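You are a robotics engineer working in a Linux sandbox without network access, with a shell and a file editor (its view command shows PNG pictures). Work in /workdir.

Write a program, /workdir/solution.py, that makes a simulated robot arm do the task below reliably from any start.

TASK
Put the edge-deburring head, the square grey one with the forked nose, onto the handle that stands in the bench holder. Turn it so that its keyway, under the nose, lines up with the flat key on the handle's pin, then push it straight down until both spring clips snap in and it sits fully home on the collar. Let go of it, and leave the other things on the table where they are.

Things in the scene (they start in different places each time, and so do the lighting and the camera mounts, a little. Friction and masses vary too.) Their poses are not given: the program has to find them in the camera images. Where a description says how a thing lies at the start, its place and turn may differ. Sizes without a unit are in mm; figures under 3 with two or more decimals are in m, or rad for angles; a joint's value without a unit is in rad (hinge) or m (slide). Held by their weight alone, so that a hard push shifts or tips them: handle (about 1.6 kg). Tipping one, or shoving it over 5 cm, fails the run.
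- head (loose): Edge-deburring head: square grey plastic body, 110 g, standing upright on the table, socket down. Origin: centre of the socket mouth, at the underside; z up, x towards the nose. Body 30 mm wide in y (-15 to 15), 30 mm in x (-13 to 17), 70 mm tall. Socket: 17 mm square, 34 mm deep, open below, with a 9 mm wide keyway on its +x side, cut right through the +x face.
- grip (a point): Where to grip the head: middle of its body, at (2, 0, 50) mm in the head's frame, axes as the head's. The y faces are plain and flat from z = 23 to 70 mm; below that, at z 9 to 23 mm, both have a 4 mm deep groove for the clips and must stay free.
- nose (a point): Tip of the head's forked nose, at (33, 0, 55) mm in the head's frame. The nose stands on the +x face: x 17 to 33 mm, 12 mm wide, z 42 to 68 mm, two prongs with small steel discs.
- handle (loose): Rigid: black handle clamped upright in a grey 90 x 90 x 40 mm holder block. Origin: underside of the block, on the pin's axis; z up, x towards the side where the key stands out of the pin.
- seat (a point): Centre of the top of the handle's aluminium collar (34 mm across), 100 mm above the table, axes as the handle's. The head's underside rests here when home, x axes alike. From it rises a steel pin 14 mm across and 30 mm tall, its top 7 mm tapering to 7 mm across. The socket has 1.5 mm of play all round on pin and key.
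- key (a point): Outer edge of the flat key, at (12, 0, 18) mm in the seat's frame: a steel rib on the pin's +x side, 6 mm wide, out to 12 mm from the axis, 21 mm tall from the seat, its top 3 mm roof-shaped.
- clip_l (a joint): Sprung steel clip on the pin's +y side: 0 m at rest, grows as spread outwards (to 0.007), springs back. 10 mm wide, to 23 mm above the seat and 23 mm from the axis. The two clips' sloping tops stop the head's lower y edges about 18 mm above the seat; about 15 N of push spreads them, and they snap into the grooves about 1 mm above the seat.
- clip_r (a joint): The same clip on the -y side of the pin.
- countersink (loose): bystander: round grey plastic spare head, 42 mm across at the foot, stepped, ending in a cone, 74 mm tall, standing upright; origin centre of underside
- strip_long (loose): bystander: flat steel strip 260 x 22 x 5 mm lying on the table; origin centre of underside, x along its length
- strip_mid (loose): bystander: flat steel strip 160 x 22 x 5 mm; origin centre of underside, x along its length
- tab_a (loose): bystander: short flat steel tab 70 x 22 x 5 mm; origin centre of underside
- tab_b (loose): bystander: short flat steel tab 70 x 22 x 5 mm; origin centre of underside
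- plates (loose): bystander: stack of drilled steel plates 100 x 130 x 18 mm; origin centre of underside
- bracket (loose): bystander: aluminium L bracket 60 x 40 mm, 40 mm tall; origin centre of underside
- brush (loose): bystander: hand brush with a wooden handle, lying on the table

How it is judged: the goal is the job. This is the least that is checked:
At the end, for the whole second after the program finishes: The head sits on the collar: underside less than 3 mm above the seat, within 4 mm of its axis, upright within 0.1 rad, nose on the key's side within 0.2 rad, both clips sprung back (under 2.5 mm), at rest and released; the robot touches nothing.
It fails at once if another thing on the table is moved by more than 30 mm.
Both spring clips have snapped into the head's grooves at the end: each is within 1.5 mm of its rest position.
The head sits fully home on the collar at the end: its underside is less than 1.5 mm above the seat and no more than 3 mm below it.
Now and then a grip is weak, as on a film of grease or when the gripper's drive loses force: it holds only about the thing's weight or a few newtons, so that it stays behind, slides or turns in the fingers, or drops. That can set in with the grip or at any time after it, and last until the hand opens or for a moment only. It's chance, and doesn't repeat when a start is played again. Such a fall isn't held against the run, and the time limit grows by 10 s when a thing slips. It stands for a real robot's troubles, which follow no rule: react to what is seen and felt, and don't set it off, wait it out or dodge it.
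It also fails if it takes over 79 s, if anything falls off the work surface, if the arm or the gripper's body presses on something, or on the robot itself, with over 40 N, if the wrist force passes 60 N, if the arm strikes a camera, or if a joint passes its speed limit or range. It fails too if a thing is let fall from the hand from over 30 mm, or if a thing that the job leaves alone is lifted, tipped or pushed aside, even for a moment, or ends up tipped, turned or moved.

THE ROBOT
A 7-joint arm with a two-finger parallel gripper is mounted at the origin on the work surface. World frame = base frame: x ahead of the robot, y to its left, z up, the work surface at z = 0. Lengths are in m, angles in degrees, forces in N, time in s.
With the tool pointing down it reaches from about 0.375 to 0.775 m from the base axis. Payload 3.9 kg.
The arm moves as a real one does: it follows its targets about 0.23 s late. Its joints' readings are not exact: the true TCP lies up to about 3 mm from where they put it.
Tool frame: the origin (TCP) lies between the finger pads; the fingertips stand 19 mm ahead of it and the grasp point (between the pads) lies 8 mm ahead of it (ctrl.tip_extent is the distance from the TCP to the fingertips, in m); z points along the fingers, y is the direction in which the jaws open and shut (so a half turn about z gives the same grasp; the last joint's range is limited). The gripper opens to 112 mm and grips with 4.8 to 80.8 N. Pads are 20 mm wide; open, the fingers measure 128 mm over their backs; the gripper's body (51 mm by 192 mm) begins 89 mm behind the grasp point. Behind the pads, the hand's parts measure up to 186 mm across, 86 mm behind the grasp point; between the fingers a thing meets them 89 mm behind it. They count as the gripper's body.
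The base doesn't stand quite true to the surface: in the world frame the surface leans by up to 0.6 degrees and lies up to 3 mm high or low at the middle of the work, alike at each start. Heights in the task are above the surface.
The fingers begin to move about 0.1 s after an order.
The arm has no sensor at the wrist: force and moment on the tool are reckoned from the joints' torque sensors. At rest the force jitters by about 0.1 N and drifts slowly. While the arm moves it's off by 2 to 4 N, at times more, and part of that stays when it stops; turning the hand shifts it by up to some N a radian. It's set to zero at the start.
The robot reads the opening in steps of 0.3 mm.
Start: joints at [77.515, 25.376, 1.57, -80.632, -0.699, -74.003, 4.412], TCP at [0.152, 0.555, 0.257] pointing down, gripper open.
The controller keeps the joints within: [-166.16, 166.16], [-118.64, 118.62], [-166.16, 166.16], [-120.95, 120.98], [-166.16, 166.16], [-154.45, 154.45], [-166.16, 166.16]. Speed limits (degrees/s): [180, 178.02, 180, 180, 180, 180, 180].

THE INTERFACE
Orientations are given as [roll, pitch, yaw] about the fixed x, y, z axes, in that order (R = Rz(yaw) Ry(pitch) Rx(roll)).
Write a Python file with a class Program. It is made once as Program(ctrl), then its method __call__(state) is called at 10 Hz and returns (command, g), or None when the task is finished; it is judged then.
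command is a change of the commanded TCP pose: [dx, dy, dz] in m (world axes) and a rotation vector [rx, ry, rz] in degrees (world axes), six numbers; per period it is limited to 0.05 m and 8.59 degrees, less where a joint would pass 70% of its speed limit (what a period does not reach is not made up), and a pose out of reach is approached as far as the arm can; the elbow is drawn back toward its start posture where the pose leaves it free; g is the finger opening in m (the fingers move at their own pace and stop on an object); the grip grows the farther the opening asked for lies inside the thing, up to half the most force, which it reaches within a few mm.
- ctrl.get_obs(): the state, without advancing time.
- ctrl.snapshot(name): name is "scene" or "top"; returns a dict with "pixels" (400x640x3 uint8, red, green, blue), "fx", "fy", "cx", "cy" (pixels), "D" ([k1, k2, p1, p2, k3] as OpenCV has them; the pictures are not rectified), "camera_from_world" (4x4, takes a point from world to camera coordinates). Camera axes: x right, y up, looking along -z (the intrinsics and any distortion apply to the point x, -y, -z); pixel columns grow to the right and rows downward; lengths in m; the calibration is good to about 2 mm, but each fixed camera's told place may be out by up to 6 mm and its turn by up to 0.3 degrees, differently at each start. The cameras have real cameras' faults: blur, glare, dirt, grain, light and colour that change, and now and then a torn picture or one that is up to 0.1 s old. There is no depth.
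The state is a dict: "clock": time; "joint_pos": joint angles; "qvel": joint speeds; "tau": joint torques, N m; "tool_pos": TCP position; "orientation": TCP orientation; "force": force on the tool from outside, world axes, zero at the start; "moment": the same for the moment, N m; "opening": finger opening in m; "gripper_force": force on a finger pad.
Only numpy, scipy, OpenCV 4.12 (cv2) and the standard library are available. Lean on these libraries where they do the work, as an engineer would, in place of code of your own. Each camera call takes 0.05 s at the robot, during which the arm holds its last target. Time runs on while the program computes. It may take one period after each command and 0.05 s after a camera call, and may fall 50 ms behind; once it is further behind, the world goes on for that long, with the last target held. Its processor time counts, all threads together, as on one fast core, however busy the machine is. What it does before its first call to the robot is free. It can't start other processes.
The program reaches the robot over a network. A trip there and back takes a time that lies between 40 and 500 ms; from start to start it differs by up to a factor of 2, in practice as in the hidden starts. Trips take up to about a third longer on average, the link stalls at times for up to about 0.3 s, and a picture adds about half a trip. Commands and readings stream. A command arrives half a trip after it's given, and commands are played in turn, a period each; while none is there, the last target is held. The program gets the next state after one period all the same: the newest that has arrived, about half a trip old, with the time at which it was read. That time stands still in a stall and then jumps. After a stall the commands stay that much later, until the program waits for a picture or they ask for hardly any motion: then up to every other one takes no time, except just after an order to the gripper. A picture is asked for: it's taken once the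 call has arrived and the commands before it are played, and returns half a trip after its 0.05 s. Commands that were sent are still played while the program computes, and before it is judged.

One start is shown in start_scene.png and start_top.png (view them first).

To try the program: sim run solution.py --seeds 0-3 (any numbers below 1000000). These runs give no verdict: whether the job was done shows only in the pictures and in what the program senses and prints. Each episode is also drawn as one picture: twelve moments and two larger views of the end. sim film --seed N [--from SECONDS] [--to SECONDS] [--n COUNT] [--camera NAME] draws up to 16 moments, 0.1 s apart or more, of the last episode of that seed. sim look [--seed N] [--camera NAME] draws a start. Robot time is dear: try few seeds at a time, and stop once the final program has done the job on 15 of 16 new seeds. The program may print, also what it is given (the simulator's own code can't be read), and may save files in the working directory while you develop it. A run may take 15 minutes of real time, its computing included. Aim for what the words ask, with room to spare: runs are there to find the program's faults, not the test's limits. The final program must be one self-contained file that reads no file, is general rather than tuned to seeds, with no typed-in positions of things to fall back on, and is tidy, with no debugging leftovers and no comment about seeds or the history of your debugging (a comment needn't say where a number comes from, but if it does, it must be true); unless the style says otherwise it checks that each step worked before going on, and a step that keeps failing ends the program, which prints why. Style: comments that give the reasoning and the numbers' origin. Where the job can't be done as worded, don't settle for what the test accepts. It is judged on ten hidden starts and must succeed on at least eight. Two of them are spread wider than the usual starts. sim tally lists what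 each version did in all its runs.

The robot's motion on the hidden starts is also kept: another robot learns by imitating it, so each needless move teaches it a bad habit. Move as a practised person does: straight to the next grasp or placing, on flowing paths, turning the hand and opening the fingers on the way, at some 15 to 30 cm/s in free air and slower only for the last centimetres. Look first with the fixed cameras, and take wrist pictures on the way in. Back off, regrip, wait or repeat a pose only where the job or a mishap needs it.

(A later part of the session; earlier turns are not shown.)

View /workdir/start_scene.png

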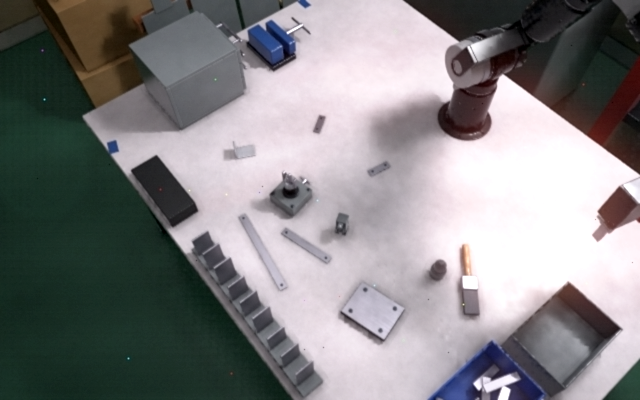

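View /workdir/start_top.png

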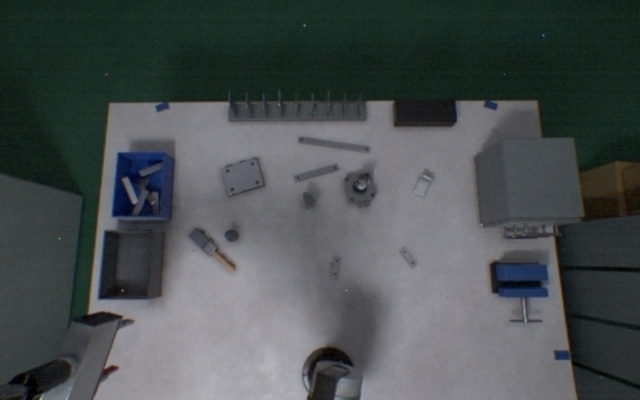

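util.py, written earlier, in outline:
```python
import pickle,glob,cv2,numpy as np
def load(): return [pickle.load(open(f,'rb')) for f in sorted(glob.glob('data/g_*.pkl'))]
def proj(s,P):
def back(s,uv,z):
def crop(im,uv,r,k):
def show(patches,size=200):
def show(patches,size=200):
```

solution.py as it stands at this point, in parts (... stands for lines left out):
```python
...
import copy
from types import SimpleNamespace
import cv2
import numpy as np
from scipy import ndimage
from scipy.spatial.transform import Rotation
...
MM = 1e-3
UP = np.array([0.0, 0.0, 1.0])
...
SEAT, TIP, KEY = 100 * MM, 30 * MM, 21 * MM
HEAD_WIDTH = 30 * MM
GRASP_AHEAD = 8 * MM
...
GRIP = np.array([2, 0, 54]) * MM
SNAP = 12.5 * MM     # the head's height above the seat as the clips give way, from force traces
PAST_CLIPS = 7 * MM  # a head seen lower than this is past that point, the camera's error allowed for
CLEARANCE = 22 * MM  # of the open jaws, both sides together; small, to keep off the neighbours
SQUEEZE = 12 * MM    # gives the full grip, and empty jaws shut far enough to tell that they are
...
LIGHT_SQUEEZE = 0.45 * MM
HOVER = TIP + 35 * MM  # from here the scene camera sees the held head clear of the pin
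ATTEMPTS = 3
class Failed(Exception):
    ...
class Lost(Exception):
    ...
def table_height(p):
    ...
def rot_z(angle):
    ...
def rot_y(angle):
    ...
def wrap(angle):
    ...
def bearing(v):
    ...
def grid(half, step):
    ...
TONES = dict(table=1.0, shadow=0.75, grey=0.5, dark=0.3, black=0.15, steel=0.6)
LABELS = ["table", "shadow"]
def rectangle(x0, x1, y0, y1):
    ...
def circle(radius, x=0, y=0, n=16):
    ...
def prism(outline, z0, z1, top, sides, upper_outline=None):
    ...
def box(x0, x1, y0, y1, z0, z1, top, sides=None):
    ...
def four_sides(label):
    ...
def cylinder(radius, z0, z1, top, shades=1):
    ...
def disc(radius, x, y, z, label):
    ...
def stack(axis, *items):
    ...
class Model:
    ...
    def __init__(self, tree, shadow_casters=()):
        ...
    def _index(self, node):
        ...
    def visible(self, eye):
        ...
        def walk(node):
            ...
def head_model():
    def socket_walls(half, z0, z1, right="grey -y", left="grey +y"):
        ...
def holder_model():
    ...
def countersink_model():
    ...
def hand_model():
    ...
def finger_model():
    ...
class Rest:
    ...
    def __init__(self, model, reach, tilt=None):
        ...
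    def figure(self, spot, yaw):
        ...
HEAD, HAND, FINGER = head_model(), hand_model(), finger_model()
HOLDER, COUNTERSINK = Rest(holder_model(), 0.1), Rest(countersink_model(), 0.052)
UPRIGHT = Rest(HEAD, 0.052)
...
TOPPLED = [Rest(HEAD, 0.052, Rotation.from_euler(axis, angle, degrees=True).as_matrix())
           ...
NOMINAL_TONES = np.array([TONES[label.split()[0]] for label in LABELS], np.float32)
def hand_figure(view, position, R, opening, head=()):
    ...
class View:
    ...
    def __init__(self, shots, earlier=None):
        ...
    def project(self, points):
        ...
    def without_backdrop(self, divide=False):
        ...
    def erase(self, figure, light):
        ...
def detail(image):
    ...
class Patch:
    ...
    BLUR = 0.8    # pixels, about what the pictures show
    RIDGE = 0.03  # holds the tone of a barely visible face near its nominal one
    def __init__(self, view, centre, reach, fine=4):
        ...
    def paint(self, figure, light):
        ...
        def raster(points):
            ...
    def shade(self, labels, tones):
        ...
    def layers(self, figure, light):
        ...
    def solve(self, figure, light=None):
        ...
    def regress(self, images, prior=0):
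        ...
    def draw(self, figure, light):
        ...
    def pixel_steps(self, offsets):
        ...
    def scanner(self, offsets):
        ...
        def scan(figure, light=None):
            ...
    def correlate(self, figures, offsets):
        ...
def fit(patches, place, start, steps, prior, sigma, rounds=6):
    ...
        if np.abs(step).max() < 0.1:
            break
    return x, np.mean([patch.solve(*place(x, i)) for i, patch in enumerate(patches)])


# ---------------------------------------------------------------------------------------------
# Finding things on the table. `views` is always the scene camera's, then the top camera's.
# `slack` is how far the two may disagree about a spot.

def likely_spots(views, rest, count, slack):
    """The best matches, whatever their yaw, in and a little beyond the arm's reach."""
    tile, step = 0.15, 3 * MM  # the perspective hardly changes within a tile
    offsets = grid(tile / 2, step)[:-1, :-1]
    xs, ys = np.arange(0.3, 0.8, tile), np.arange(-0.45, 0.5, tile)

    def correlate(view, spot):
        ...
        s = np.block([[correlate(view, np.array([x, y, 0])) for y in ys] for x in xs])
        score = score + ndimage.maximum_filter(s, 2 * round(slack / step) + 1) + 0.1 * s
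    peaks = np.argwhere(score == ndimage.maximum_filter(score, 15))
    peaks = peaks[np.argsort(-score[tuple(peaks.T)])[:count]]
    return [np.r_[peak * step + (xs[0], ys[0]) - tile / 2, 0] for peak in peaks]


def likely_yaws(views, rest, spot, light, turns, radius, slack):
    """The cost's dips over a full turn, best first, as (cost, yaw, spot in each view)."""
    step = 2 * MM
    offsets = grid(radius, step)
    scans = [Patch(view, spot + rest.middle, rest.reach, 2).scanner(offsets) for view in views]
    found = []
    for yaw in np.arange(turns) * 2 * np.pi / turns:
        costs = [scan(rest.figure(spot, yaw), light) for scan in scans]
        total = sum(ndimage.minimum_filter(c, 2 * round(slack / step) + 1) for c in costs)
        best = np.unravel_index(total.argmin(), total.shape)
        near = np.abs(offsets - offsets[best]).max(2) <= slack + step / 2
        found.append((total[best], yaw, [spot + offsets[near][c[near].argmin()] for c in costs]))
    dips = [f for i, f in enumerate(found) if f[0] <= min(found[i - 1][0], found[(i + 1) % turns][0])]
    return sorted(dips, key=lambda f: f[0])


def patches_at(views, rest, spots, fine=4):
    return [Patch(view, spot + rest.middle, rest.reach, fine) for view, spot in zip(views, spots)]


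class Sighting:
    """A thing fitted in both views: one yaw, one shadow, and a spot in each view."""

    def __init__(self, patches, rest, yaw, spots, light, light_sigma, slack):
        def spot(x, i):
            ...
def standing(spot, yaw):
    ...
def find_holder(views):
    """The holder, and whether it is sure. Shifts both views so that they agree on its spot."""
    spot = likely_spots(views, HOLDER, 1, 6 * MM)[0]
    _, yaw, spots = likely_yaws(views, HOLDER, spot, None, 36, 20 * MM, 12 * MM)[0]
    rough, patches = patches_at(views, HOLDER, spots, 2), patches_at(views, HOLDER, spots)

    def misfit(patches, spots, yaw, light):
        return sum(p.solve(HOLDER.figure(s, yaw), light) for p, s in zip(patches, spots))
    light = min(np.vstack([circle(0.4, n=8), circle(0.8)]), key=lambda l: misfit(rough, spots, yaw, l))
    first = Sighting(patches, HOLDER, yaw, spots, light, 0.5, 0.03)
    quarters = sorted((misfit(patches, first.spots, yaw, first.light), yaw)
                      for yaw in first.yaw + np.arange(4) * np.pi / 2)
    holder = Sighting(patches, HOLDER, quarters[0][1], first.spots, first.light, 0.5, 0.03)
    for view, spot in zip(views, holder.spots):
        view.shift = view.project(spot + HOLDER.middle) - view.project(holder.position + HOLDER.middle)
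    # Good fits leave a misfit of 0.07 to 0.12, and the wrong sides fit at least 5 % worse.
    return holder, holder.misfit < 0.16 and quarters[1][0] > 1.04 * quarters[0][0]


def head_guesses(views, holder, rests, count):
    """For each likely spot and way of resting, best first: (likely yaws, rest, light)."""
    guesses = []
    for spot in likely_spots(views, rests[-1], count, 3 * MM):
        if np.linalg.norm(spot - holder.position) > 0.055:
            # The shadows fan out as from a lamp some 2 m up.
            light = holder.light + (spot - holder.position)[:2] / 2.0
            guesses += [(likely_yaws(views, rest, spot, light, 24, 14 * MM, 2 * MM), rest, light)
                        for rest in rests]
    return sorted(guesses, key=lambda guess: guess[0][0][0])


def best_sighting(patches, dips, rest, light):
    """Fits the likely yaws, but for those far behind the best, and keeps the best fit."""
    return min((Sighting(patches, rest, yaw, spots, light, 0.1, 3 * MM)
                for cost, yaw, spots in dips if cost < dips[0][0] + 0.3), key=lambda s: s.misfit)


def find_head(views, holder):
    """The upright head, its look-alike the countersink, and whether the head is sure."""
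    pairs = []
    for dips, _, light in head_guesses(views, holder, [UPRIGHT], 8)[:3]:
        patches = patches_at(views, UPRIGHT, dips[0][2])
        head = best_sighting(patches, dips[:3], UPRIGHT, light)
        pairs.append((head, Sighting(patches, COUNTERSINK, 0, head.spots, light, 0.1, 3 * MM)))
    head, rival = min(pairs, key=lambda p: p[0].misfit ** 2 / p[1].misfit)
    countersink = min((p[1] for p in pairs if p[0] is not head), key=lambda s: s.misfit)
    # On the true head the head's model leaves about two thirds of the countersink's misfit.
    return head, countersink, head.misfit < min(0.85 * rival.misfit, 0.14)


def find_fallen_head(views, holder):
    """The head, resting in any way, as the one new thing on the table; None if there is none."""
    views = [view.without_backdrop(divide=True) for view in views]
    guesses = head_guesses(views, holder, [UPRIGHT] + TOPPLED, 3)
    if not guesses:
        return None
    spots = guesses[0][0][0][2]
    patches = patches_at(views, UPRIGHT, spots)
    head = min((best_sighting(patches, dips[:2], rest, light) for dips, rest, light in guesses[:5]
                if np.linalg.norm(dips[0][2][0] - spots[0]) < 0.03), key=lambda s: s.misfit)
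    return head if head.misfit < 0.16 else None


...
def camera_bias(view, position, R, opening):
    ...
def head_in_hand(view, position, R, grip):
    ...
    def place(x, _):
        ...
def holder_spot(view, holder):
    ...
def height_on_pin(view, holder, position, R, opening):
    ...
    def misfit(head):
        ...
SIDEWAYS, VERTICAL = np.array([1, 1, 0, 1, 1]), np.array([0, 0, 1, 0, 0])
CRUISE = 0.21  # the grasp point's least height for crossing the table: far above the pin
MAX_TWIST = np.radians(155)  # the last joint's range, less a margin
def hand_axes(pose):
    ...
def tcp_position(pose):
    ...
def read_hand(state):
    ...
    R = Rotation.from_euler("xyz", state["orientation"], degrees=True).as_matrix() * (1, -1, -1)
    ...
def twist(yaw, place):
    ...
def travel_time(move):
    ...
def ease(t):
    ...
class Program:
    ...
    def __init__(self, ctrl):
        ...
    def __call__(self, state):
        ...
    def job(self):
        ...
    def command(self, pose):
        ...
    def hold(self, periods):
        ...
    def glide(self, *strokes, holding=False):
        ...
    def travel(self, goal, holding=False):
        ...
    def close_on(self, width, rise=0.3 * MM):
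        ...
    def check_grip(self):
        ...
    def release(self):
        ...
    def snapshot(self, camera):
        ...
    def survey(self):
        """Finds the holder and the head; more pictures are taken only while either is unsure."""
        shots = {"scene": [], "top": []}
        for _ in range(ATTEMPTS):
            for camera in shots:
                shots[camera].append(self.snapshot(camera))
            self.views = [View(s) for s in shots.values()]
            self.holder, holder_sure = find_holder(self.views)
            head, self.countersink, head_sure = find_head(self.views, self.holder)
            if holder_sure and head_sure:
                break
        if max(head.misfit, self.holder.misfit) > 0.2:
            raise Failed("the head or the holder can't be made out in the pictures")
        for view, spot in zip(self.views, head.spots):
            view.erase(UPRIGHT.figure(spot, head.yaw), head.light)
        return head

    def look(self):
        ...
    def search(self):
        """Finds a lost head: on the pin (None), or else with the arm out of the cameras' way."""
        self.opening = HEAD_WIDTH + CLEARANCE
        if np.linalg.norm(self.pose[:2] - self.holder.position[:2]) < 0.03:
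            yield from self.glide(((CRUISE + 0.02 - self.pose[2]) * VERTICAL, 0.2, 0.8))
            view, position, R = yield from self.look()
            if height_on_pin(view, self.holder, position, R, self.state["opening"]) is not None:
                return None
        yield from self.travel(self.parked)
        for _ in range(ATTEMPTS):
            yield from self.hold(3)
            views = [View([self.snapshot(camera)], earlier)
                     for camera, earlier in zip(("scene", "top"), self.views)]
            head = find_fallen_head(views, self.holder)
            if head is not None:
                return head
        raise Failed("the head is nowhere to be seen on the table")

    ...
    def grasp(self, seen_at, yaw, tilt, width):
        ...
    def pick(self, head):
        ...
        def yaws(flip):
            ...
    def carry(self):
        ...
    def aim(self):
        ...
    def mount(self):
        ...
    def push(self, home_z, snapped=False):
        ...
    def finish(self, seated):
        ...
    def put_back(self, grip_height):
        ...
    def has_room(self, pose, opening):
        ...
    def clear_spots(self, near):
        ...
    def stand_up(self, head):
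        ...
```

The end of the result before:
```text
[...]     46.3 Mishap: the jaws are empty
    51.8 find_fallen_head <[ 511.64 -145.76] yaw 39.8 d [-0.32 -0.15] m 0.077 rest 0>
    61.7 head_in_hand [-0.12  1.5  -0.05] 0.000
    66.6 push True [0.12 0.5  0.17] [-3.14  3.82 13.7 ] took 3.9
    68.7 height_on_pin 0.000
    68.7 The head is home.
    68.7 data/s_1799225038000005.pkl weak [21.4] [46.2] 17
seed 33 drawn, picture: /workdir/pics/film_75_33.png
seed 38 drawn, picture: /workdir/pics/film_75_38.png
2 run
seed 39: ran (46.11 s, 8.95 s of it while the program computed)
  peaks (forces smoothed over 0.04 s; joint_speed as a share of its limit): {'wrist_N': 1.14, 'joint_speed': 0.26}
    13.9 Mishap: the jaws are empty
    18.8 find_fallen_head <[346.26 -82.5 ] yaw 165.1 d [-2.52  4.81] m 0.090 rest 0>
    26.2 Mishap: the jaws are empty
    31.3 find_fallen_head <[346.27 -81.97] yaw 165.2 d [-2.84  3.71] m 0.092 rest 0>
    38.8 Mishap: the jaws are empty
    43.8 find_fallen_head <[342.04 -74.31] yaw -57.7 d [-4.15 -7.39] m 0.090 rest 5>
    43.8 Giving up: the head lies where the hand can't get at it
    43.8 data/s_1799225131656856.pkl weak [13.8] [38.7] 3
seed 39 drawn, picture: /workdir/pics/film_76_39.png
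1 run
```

```bash
cd /workdir; cat > t17.py <<'E'
from util import *
from solution import *
import solution as S
log,shots,info=pickle.load(open('data/s_1799225131656856.pkl','rb'))
cv2.imwrite('pics/fit.png',cv2.resize(np.hstack([shots[i][1]['pixels'][:,:,::-1] for i in (0,1)]),None,fx=1.5,fy=1.5,interpolation=cv2.INTER_CUBIC))
print([s[0] for s in shots])
V=[View([shots[i][1]]) for i in(0,1)];H,a=find_holder(V);print(H.position,H.yaw,H.misfit,a)
print(np.array(likely_spots(V,UPRIGHT,14,.003))*1e3)
for dips,_,l in head_guesses(V,H,[UPRIGHT],14):
    P=patches_at(V,UPRIGHT,dips[0][2]);h=best_sighting(P,dips[:3],UPRIGHT,l);print(round(dips[0][0],2),h.position*1e3,h.yaw,h.misfit,Sighting(P,COUNTERSINK,0,h.spots,l,.1,.003).misfit)
log,shots,info=pickle.load(open('data/s_1799225038000005.pkl','rb'))
for st,c,tag,g,_ in log:
    if 30<st['clock']<31.8 or 44.8<st['clock']<46.4: print(round(st['clock'],1),read_hand(st)[0]*1e3,round(st['gripper_force'],1),round(st['opening']*1e3,1))
E
python3 t17.py
```

View /workdir/pics/fit.png

```text
['scene', 'top', 'scene', 'top', 'scene', 'top', 'scene', 'scene', 'top', 'scene', 'scene', 'top', 'scene', 'scene', 'top']
[ 0.5 -0.1  0. ] 0.3451289179301176 0.1085283119726562 True
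[[ 528.  297.    0.]
 [ 420.  231.    0.]
 [ 453.  477.    0.]
 [ 339.  -78.    0.]
 [ 387.  378.    0.]
 [ 492.  -78.    0.]
 [ 651. -339.    0.]
 [ 699.  318.    0.]
 [ 678.  126.    0.]
 [ 765.  330.    0.]
 [ 687. -525.    0.]
 [ 366. -300.    0.]
 [ 705.  213.    0.]
 [ 783.  219.    0.]]
1.13 [413.49 231.94   0.  ] 1.225938747932279 0.14886826337524767 0.16640926876818676
1.14 [ 700.83 -540.11    0.  ] -0.5945451520714098 0.17160026129103206 0.18124447175005234
1.16 [523.6  304.88   0.  ] 0.34182739987442634 0.13185430785521307 0.11445864844274857
1.28 [716.99 206.76   0.  ] 1.5603928341921183 0.11587429320046574 0.12378797009576528
1.29 [332.66 -79.77   0.  ] -0.19646913400966248 0.10542058294371587 0.11041233391749822
1.42 [747.35 334.45   0.  ] -0.14423230214986305 0.11782841347374273 0.13955336804674912
1.44 [778.39 206.33   0.  ] 1.5505301401535343 0.10398369897245863 0.11966480868114254
1.45 [ 348.14 -305.84    0.  ] 2.348815710281353 0.11613864137727288 0.13101533784709635
1.5 [372.06 386.03   0.  ] 0.7783653684148675 0.14929933070257217 0.1536313960868603
1.51 [708.08 326.45   0.  ] 3.1298555189378643 0.11347493388986858 0.1397596768810393
1.52 [451.5  483.84   0.  ] -0.516785344812158 0.18212773198159427 0.21016185617093752
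1.56 [664.18 123.81   0.  ] -0.9688607803216609 0.1369402936297106 0.14530761456009078
1.57 [ 643.   -337.31    0.  ] -2.6561353153709675 0.12477921082965132 0.1299751348641943
30.1 [ 524.41 -147.43   73.8 ] 0.0 52.0
30.2 [ 524.73 -146.45   66.17] 0.0 52.0
30.3 [ 524.86 -145.59   60.31] 0.0 52.0
30.4 [ 524.99 -145.25   57.29] 0.0 52.0
30.5 [ 525.49 -144.48   55.98] 0.0 52.0
30.6 [ 525.86 -143.92   55.77] 0.0 52.0
30.7 [ 525.94 -143.74   55.76] 0.0 45.2
30.8 [ 525.96 -143.66   55.75] 0.0 33.3
30.9 [ 525.97 -143.59   55.74] 40.4 29.9
31.0 [ 525.98 -143.56   55.75] 40.4 29.9
31.1 [ 525.99 -143.51   55.75] 4.2 29.9
31.2 [ 526.   -143.48   55.74] 2.3 29.9
31.3 [ 525.96 -143.4    55.75] 2.3 29.9
31.4 [ 524.55 -143.04   55.75] 2.3 29.9
31.5 [ 522.41 -142.29   58.05] 2.3 29.9
31.6 [ 523.34 -142.14   69.55] 2.3 29.9
31.7 [ 524.85 -142.08   86.27] 0.0 23.9
31.8 [ 525.41 -141.89  106.09] 0.0 18.7
44.9 [ 521.49 -139.95   61.06] 0.0 52.0
45.0 [ 521.43 -139.93   57.15] 0.0 52.0
45.1 [ 521.6  -139.94   55.97] 0.0 52.0
45.2 [ 521.62 -139.92   55.39] 0.0 52.0
45.3 [ 521.42 -139.84   54.9 ] 0.0 45.2
45.4 [ 521.24 -139.83   54.48] 0.1 33.3
45.5 [ 521.27 -139.89   54.33] 40.4 29.9
45.6 [ 521.52 -140.04   54.35] 40.4 29.9
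45.7 [ 521.02 -139.91   53.71] 7.8 29.9
45.8 [ 520.82 -139.73   53.88] 7.4 29.9
45.9 [ 521.34 -139.79   55.19] 7.4 29.9
46.0 [ 522.24 -140.01   57.21] 7.4 29.9
46.1 [ 520.47 -139.66   60.92] 7.4 29.9
46.2 [ 518.49 -139.25   70.88] 7.4 29.9
46.3 [ 519.78 -139.46   85.37] 0.0 23.7
46.4 [ 520.37 -139.71  106.43] 0.0 18.7
```

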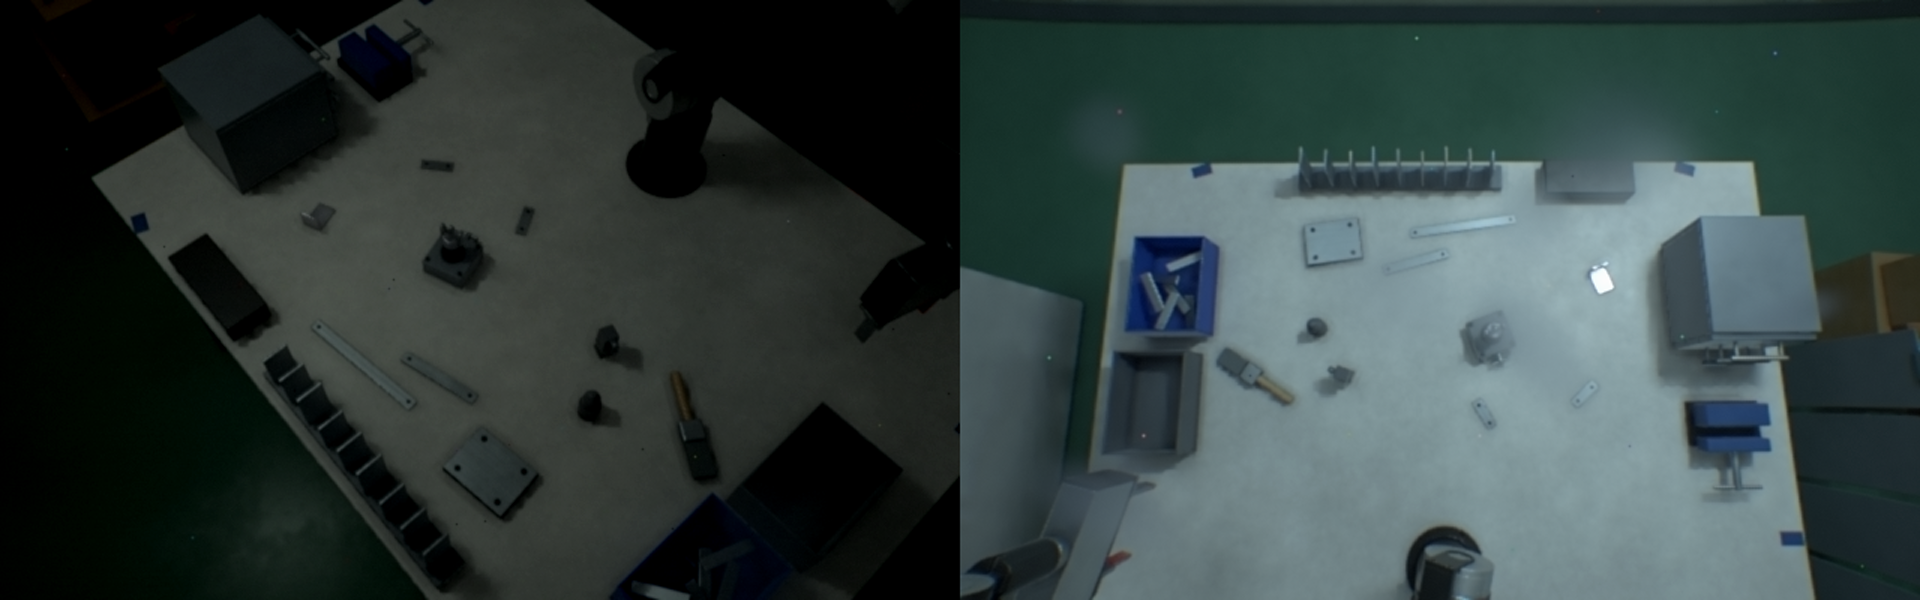

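```bash
cd /workdir; cat > t17.py <<'E'
from util import *
from solution import *
log,shots,info=pickle.load(open('data/s_1799225131656856.pkl','rb'))
V=[View([shots[i][1]]) for i in(0,1)]
spot=likely_spots(V,HOLDER,3,.006);print(np.array(spot)*1e3)
for d in likely_yaws(V,HOLDER,spot[0],None,36,.02,.012): print(d[0],np.degrees(d[1]),np.array(d[2]).ravel()*1e3)
H,a=find_holder(V);print(np.array(H.spots)*1e3,np.degrees(H.yaw),H.misfit,H.light)
P=patches_at(V,HOLDER,[H.position]*2);print([p.solve(HOLDER.figure(H.position,H.yaw),H.light) for p in P])
cv2.imwrite('pics/fit.png',show(P,300))
E
python3 t17.py
```

View /workdir/pics/fit.png

```text
[[498. -96.   0.]
 [405. 240.   0.]
 [537. 309.   0.]]
0.9384616766872348 20.0 [ 512. -106.    0.  494.  -98.    0.]
1.0778946636205065 290.0 [ 510. -108.    0.  492.  -90.    0.]
1.0815814223422096 109.99999999999999 [ 510. -108.    0.  492.  -90.    0.]
1.092846603910446 200.0 [ 512. -106.    0.  488.  -90.    0.]
1.3013380298150194 170.0 [502. -88.   0. 484. -90.   0.]
1.3138770137181226 80.0 [502. -92.   0. 484. -90.   0.]
1.3304562733227945 260.0 [ 510. -108.    0.  486.  -90.    0.]
[[ 511.83 -106.48    0.  ]
 [ 490.71  -97.54    0.  ]] 19.7744303853127 0.1085283119726562 [ 0.66 -0.59]
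[np.float64(0.09569287747335725), np.float64(0.12050202534913483)]
```

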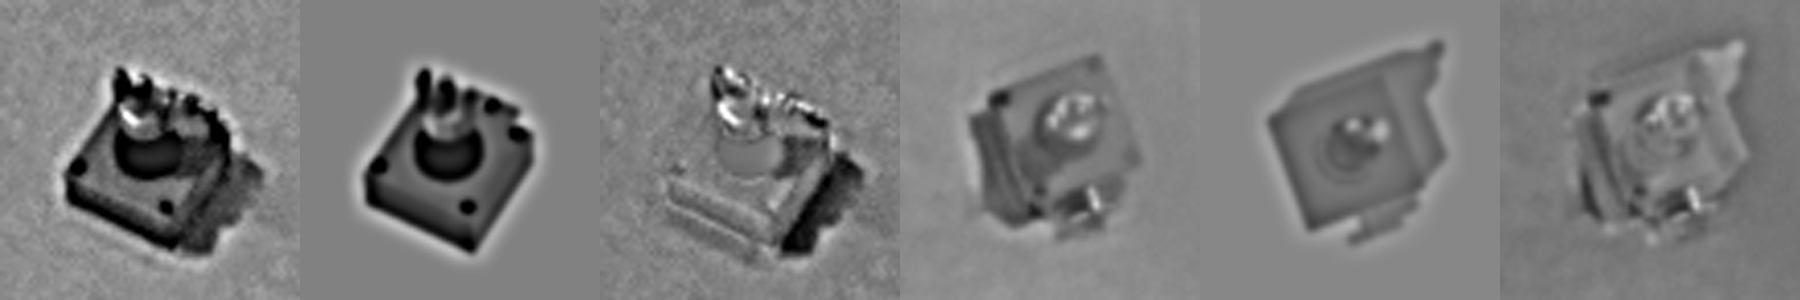

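```bash
cd /workdir; cp solution.py sol_prev.py; python3 - <<'E'
s=open('solution.py').read()
def rep(a,b):
    global s
    assert s.count(a)==1,a
    s=s.replace(a,b)
a=s.index('def likely_yaws');b=s.index("def patches_at")
s=s[:a]+'''def placer(views, rest, spot, radius, slack):
    """A function that, for a yaw and a light, gives the least cost near `spot` and each view's spot."""
    step = 2 * MM
    offsets = grid(radius, step)
    scans = [Patch(view, spot + rest.middle, rest.reach, 2).scanner(offsets) for view in views]

    def place(yaw, light):
        costs = [scan(rest.figure(spot, yaw), light) for scan in scans]
        total = sum(ndimage.minimum_filter(c, 2 * round(slack / step) + 1) for c in costs)
        best = np.unravel_index(total.argmin(), total.shape)
        near = np.abs(offsets - offsets[best]).max(2) <= slack + step / 2
        return total[best], [spot + offsets[near][c[near].argmin()] for c in costs]
    return place


def likely_yaws(place, light, turns):
    """The cost's dips over a full turn, best first, as (cost, each view's spot, yaw)."""
    found = [(*place(yaw, light), yaw) for yaw in np.arange(turns) * 2 * np.pi / turns]
    dips = [f for i, f in enumerate(found) if f[0] <= min(found[i - 1][0], found[(i + 1) % turns][0])]
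    return sorted(dips, key=lambda f: f[0])


'''+s[b:]
a=s.index('    spot = likely_spots(views, HOLDER');b=s.index("    holder = Sighting(patches, HOLDER, quarters")
s=s[:a]+'''    place = placer(views, HOLDER, likely_spots(views, HOLDER, 1, 6 * MM)[0], 22 * MM, 12 * MM)
    yaw = likely_yaws(place, None, 36)[0][2]
    # A shadow can be as dark as the block and pass for part of it, so light and spot are searched
    # together, and the best other light, from a different side, is tried as well.
    lights = sorted(((*place(yaw, light), light) for light in np.vstack([circle(0.4, n=8), circle(0.8)])),
                    key=lambda found: found[0])
    other = next(found for found in lights if found[2] @ lights[0][2] <= 0)
    patches = patches_at(views, HOLDER, lights[0][1])
    first = min((Sighting(patches, HOLDER, yaw, spots, light, 0.5, 0.03) for cost, spots, light
                 in (lights[0], other) if cost < lights[0][0] + 0.1), key=lambda s: s.misfit)
    quarters = sorted((sum(p.solve(HOLDER.figure(s, yaw), first.light) for p, s in zip(patches, first.spots)), yaw)
                      for yaw in first.yaw + np.arange(4) * np.pi / 2)
'''+s[b:]
rep("def patches_at(views, rest, spots, fine=4):\n    return [Patch(view, spot + rest.middle, rest.reach, fine)","def patches_at(views, rest, spots):\n    return [Patch(view, spot + rest.middle, rest.reach)")
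rep("def head_guesses(views, holder, rests, count):","def head_guesses(views, holder, rests, count, slack):")
rep("likely_spots(views, rests[-1], count, 3 * MM)","likely_spots(views, rests[-1], count, slack)")
rep("likely_yaws(views, rest, spot, light, 24, 14 * MM, 2 * MM), rest, light)","likely_yaws(placer(views, rest, spot, 11 * MM + slack, slack), light, 24), rest, light)")
rep("def best_sighting(patches, dips, rest, light):","def best_sighting(patches, dips, rest, light, slack):")
rep('''light, 0.1, 3 * MM)
                for cost, yaw, spots in dips''','''light, 0.1, slack)
                for cost, spots, yaw in dips''')
rep("def find_head(views, holder):","def find_head(views, holder, slack):")
rep("[UPRIGHT], 8)[:3]","[UPRIGHT], 8, slack)[:3]")
rep("patches_at(views, UPRIGHT, dips[0][2])","patches_at(views, UPRIGHT, dips[0][1])")
rep("dips[:3], UPRIGHT, light)","dips[:3], UPRIGHT, light, slack)")
rep("head.spots, light, 0.1, 3 * MM)","head.spots, light, 0.1, slack)")
rep("+ TOPPLED, 3)","+ TOPPLED, 3, SLACK)")
rep("guesses[0][0][0][2]","guesses[0][0][0][1]")
rep("dips[:2], rest, light)","dips[:2], rest, light, SLACK)")
rep("dips[0][2][0]","dips[0][1][0]")
rep("# `slack` is how far the two may disagree about a spot.\n","# `slack` is how far either may be off about a spot.\n\nSLACK = 2.9 * MM  # what is left of that once the views agree on the holder\n\n".replace("2.9","3"))
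rep('''        for _ in range(ATTEMPTS):
            for camera in shots:''','''        for slack in (SLACK, 3 * SLACK, 3 * SLACK):  # a poor fit of the holder misaligns the views
            for camera in shots:''')
rep("find_head(self.views, self.holder)","find_head(self.views, self.holder, slack)")
rep('''        if max(head.misfit, self.holder.misfit) > 0.2:''','''        if not head_sure or self.holder.misfit > 0.2:''')
rep("min(0.85 * rival.misfit, 0.14)","min(0.87 * rival.misfit, 0.15)")
open('solution.py','w').write(s)
E
cat > t18.py <<'E'
from util import *
from solution import *
import time,sys,os
from multiprocessing import Pool
def sets():
    out={}
    for d in load(): out[round(d['top'][0]['camera_from_world'][0,3],7)]=(d['scene'][0],d['top'][0])
    for f in sorted(glob.glob('data/s_*')):
        sh=pickle.load(open(f,'rb'))[1];out[round(sh[1][1]['camera_from_world'][0,3],7)]=(sh[0][1],sh[1][1])
    return list(out.values())
def one(p):
    t=time.process_time();V=[View([q]) for q in p];H,a=find_holder(V);h,c,b=find_head(V,H,SLACK);t=time.process_time()-t
    h2,_,b2=find_head(V,H,3*SLACK)
    rv=Sighting(patches_at(V,UPRIGHT,h.spots),COUNTERSINK,0,h.spots,h.light,.1,SLACK).misfit
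    return f"{H.position[:2]*1e3} {np.degrees(H.yaw):.1f} d{(H.spots[0]-H.spots[1])[:2]*1e3} {H.misfit:.3f} {a} | {h.position[:2]*1e3} {np.degrees(h.yaw):.0f} d{(h.spots[0]-h.spots[1])[:2]*1e3} {h.misfit:.3f} {h.misfit/rv:.2f} {b} | {np.linalg.norm(h.position-h2.position)*1e3:.1f} {np.degrees(wrap(h.yaw-h2.yaw)):.0f} {b2} {t:.1f}"
if __name__=='__main__':
    for r in Pool(4).map(one,sets()): print(r)
E
export OPENBLAS_NUM_THREADS=1; python3 t18.py
```

```text
[ 483.94 -200.88] 9.1 d[-12.45  -0.51] 0.091 True | [589.31 198.88] -81 d[-1.05  0.83] 0.061 0.62 True | 0.1 0 True 3.8
[505.69 -67.53] 11.8 d[-5.89 10.45] 0.086 True | [468.14 373.03] 92 d[-0.33 -3.83] 0.068 0.57 True | 0.1 0 True 3.6
[ 562.09 -264.08] 30.7 d[3.2  5.05] 0.071 True | [526.42 326.08] 142 d[-1.88 -0.13] 0.066 0.58 True | 0.0 0 True 2.6
[609.46 -86.44] 11.9 d[2.52 1.56] 0.079 True | [590.4  156.33] 106 d[-3.57  0.06] 0.091 0.56 True | 0.1 0 True 2.4
[483.43 -35.23] -136.2 d[10.06 -3.43] 0.090 False | [581.08 283.67] 83 d[-0.56 -1.  ] 0.116 0.75 True | 0.1 -0 True 2.4
[634.5 -68.1] 23.0 d[9.18 3.47] 0.111 True | [527.73 -20.81] 33 d[ 0.43 -0.66] 0.062 0.63 True | 0.1 0 True 3.6
[525.89 -74.82] 19.0 d[ 2.21 -4.61] 0.094 True | [537.2   47.21] 120 d[-0.55 -0.2 ] 0.053 0.53 True | 0.0 0 True 2.6
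[ 588.97 -225.84] 17.3 d[-4.67  4.88] 0.075 True | [520.75 363.7 ] -50 d[2.51 1.67] 0.066 0.58 True | 0.0 -0 True 2.9
[555.68 -64.41] 38.4 d[5.61 0.86] 0.085 True | [478.32  73.3 ] -25 d[-1.2 -1.5] 0.059 0.57 True | 0.2 0 True 2.1
[ 662.97 -141.87] 37.3 d[-6.33  6.09] 0.081 True | [553.33  80.06] -130 d[-0.72 -1.5 ] 0.052 0.51 True | 0.1 -0 True 2.6
[671.29 -77.5 ] 13.8 d[4.74 7.86] 0.088 True | [529.94 216.17] -115 d[-0.24 -0.32] 0.060 0.54 True | 0.0 -0 True 2.9
[ 404.31 -278.74] 10.1 d[ 3.44 -3.28] 0.075 True | [571.3  108.15] 32 d[ 0.16 -0.64] 0.049 0.51 True | 0.1 -0 True 2.1
[ 477.88 -178.83] 14.9 d[ 5.17 -2.59] 0.085 True | [552.07 300.53] 114 d[-0.61  1.45] 0.060 0.63 True | 0.0 -0 True 3.1
[665.29 -69.13] 18.6 d[-5.85 -1.58] 0.081 True | [538.24 404.  ] -76 d[ 0.48 -2.34] 0.059 0.63 True | 0.1 -0 True 3.1
[ 483.06 -238.2 ] 40.9 d[4.44 4.68] 0.095 True | [623.73 191.62] -32 d[ 0.37 -1.74] 0.068 0.56 True | 0.1 0 True 3.1
[ 660.31 -145.46] 10.6 d[-0.45  3.24] 0.072 True | [589.49  95.83] -82 d[ 1.1  -0.54] 0.068 0.56 True | 0.0 -0 True 2.3
[ 567.9 -106.1] 22.4 d[ 7.18 15.49] 0.086 True | [353.53 399.27] 95 d[-0.23 -1.14] 0.076 0.60 True | 0.1 -0 True 2.2
[ 591.1  -116.17] 22.6 d[14.67 -5.07] 0.077 True | [496.73  93.94] 63 d[ 0.05 -0.59] 0.050 0.55 True | 0.0 -0 True 3.3
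[ 509.54 -196.83] 11.7 d[2.14 5.41] 0.072 True | [604.64  72.79] -76 d[0.99 0.59] 0.057 0.54 True | 0.1 -0 True 3.3
[441.89 -80.11] 11.2 d[-8.19 -3.94] 0.082 True | [483.37 122.24] -137 d[ 0.82 -0.03] 0.052 0.55 True | 0.0 0 True 3.9
[ 533.31 -173.62] 12.6 d[-3.62  9.77] 0.075 True | [483.02 177.69] -53 d[-0.72 -0.44] 0.068 0.58 True | 0.1 -0 True 3.8
[ 702.58 -100.1 ] 12.1 d[-4.13 -3.77] 0.084 True | [538.34  11.03] 6 d[-0.78 -0.81] 0.053 0.56 True | 0.0 0 True 2.4
[ 639.79 -198.18] 33.3 d[-4.28  9.58] 0.078 True | [544.96 175.74] 158 d[-1.43 -1.49] 0.059 0.63 True | 0.1 -0 True 2.7
[ 437.06 -118.83] 27.3 d[ 5.05 -8.47] 0.073 True | [477.55 252.16] -180 d[0.71 1.02] 0.051 0.52 True | 0.1 0 True 2.9
[ 413.33 -114.44] 22.5 d[ 0.01 -0.67] 0.087 True | [388.05 270.77] -137 d[2.47 1.45] 0.077 0.66 True | 0.2 -0 True 2.8
[ 581.88 -223.83] 35.0 d[13.14  8.5 ] 0.076 True | [420.14  56.17] -82 d[-4.52 -0.56] 0.057 0.56 True | 0.2 0 True 3.9
[617.21 -82.62] 20.5 d[ 2.06 10.53] 0.074 True | [410.13 210.98] 166 d[ 0.39 -0.8 ] 0.059 0.56 True | 0.0 0 True 3.8
[ 490.06 -155.85] 28.3 d[0.21 0.59] 0.090 True | [446.21 -40.78] -106 d[-0.54 -1.04] 0.075 0.66 True | 0.1 0 True 3.1
[ 617.62 -106.5 ] 10.3 d[0.96 4.28] 0.080 True | [406.26 338.42] 174 d[ 2.01 -0.44] 0.078 0.66 True | 0.1 0 True 2.2
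[436.75 -66.78] 18.5 d[ 6.62 -2.27] 0.080 True | [336.33 255.29] -28 d[1.29 1.09] 0.052 0.55 True | 0.0 0 True 3.9
[ 632.28 -325.19] 26.6 d[-6.11 -3.99] 0.074 True | [481.99 228.31] -124 d[-4.47 -0.52] 0.065 0.59 True | 0.1 -0 True 3.7
[ 497.29 -192.35] 31.5 d[4.69 1.83] 0.081 True | [631.41 186.3 ] 114 d[2.87 2.76] 0.067 0.63 True | 0.0 -0 True 3.9
[513.38 -51.06] 20.5 d[ -5.71 -13.33] 0.077 True | [627.97  89.87] 160 d[1.19 1.21] 0.061 0.53 True | 0.1 -0 True 3.8
[ 470.32 -179.53] 18.0 d[-2.11  2.07] 0.102 True | [371.24 331.64] -16 d[-0.84 -1.26] 0.081 0.64 True | 0.0 -0 True 2.5
[ 536.35 -205.83] 33.1 d[3.91 0.12] 0.076 True | [499.49 220.15] -51 d[-0.16  2.36] 0.051 0.48 True | 0.2 0 True 2.2
[ 492.8  -175.24] 23.4 d[-0.58 10.54] 0.075 True | [454.16 312.29] -64 d[ 1.56 -0.3 ] 0.045 0.43 True | 0.0 0 True 3.0
[ 455.28 -166.47] 43.8 d[ 0.52 -6.28] 0.079 True | [540.87  -7.87] -69 d[-1.38 -0.41] 0.057 0.54 True | 0.1 0 True 2.9
[ 522.5  -236.57] 34.6 d[-1.31  4.34] 0.081 True | [542.53 303.32] 157 d[2.87 1.08] 0.055 0.54 True | 0.1 0 True 3.7
[ 476.33 -263.79] 32.4 d[ -8.74 -14.9 ] 0.092 True | [468.03 -37.61] -127 d[ 1.27 -0.18] 0.050 0.49 True | 0.1 -0 True 3.4
[ 509.54 -109.08] 19.9 d[5.13 4.84] 0.092 True | [420.55 223.83] 69 d[2.89 0.5 ] 0.061 0.60 True | 0.1 -0 True 2.9
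```

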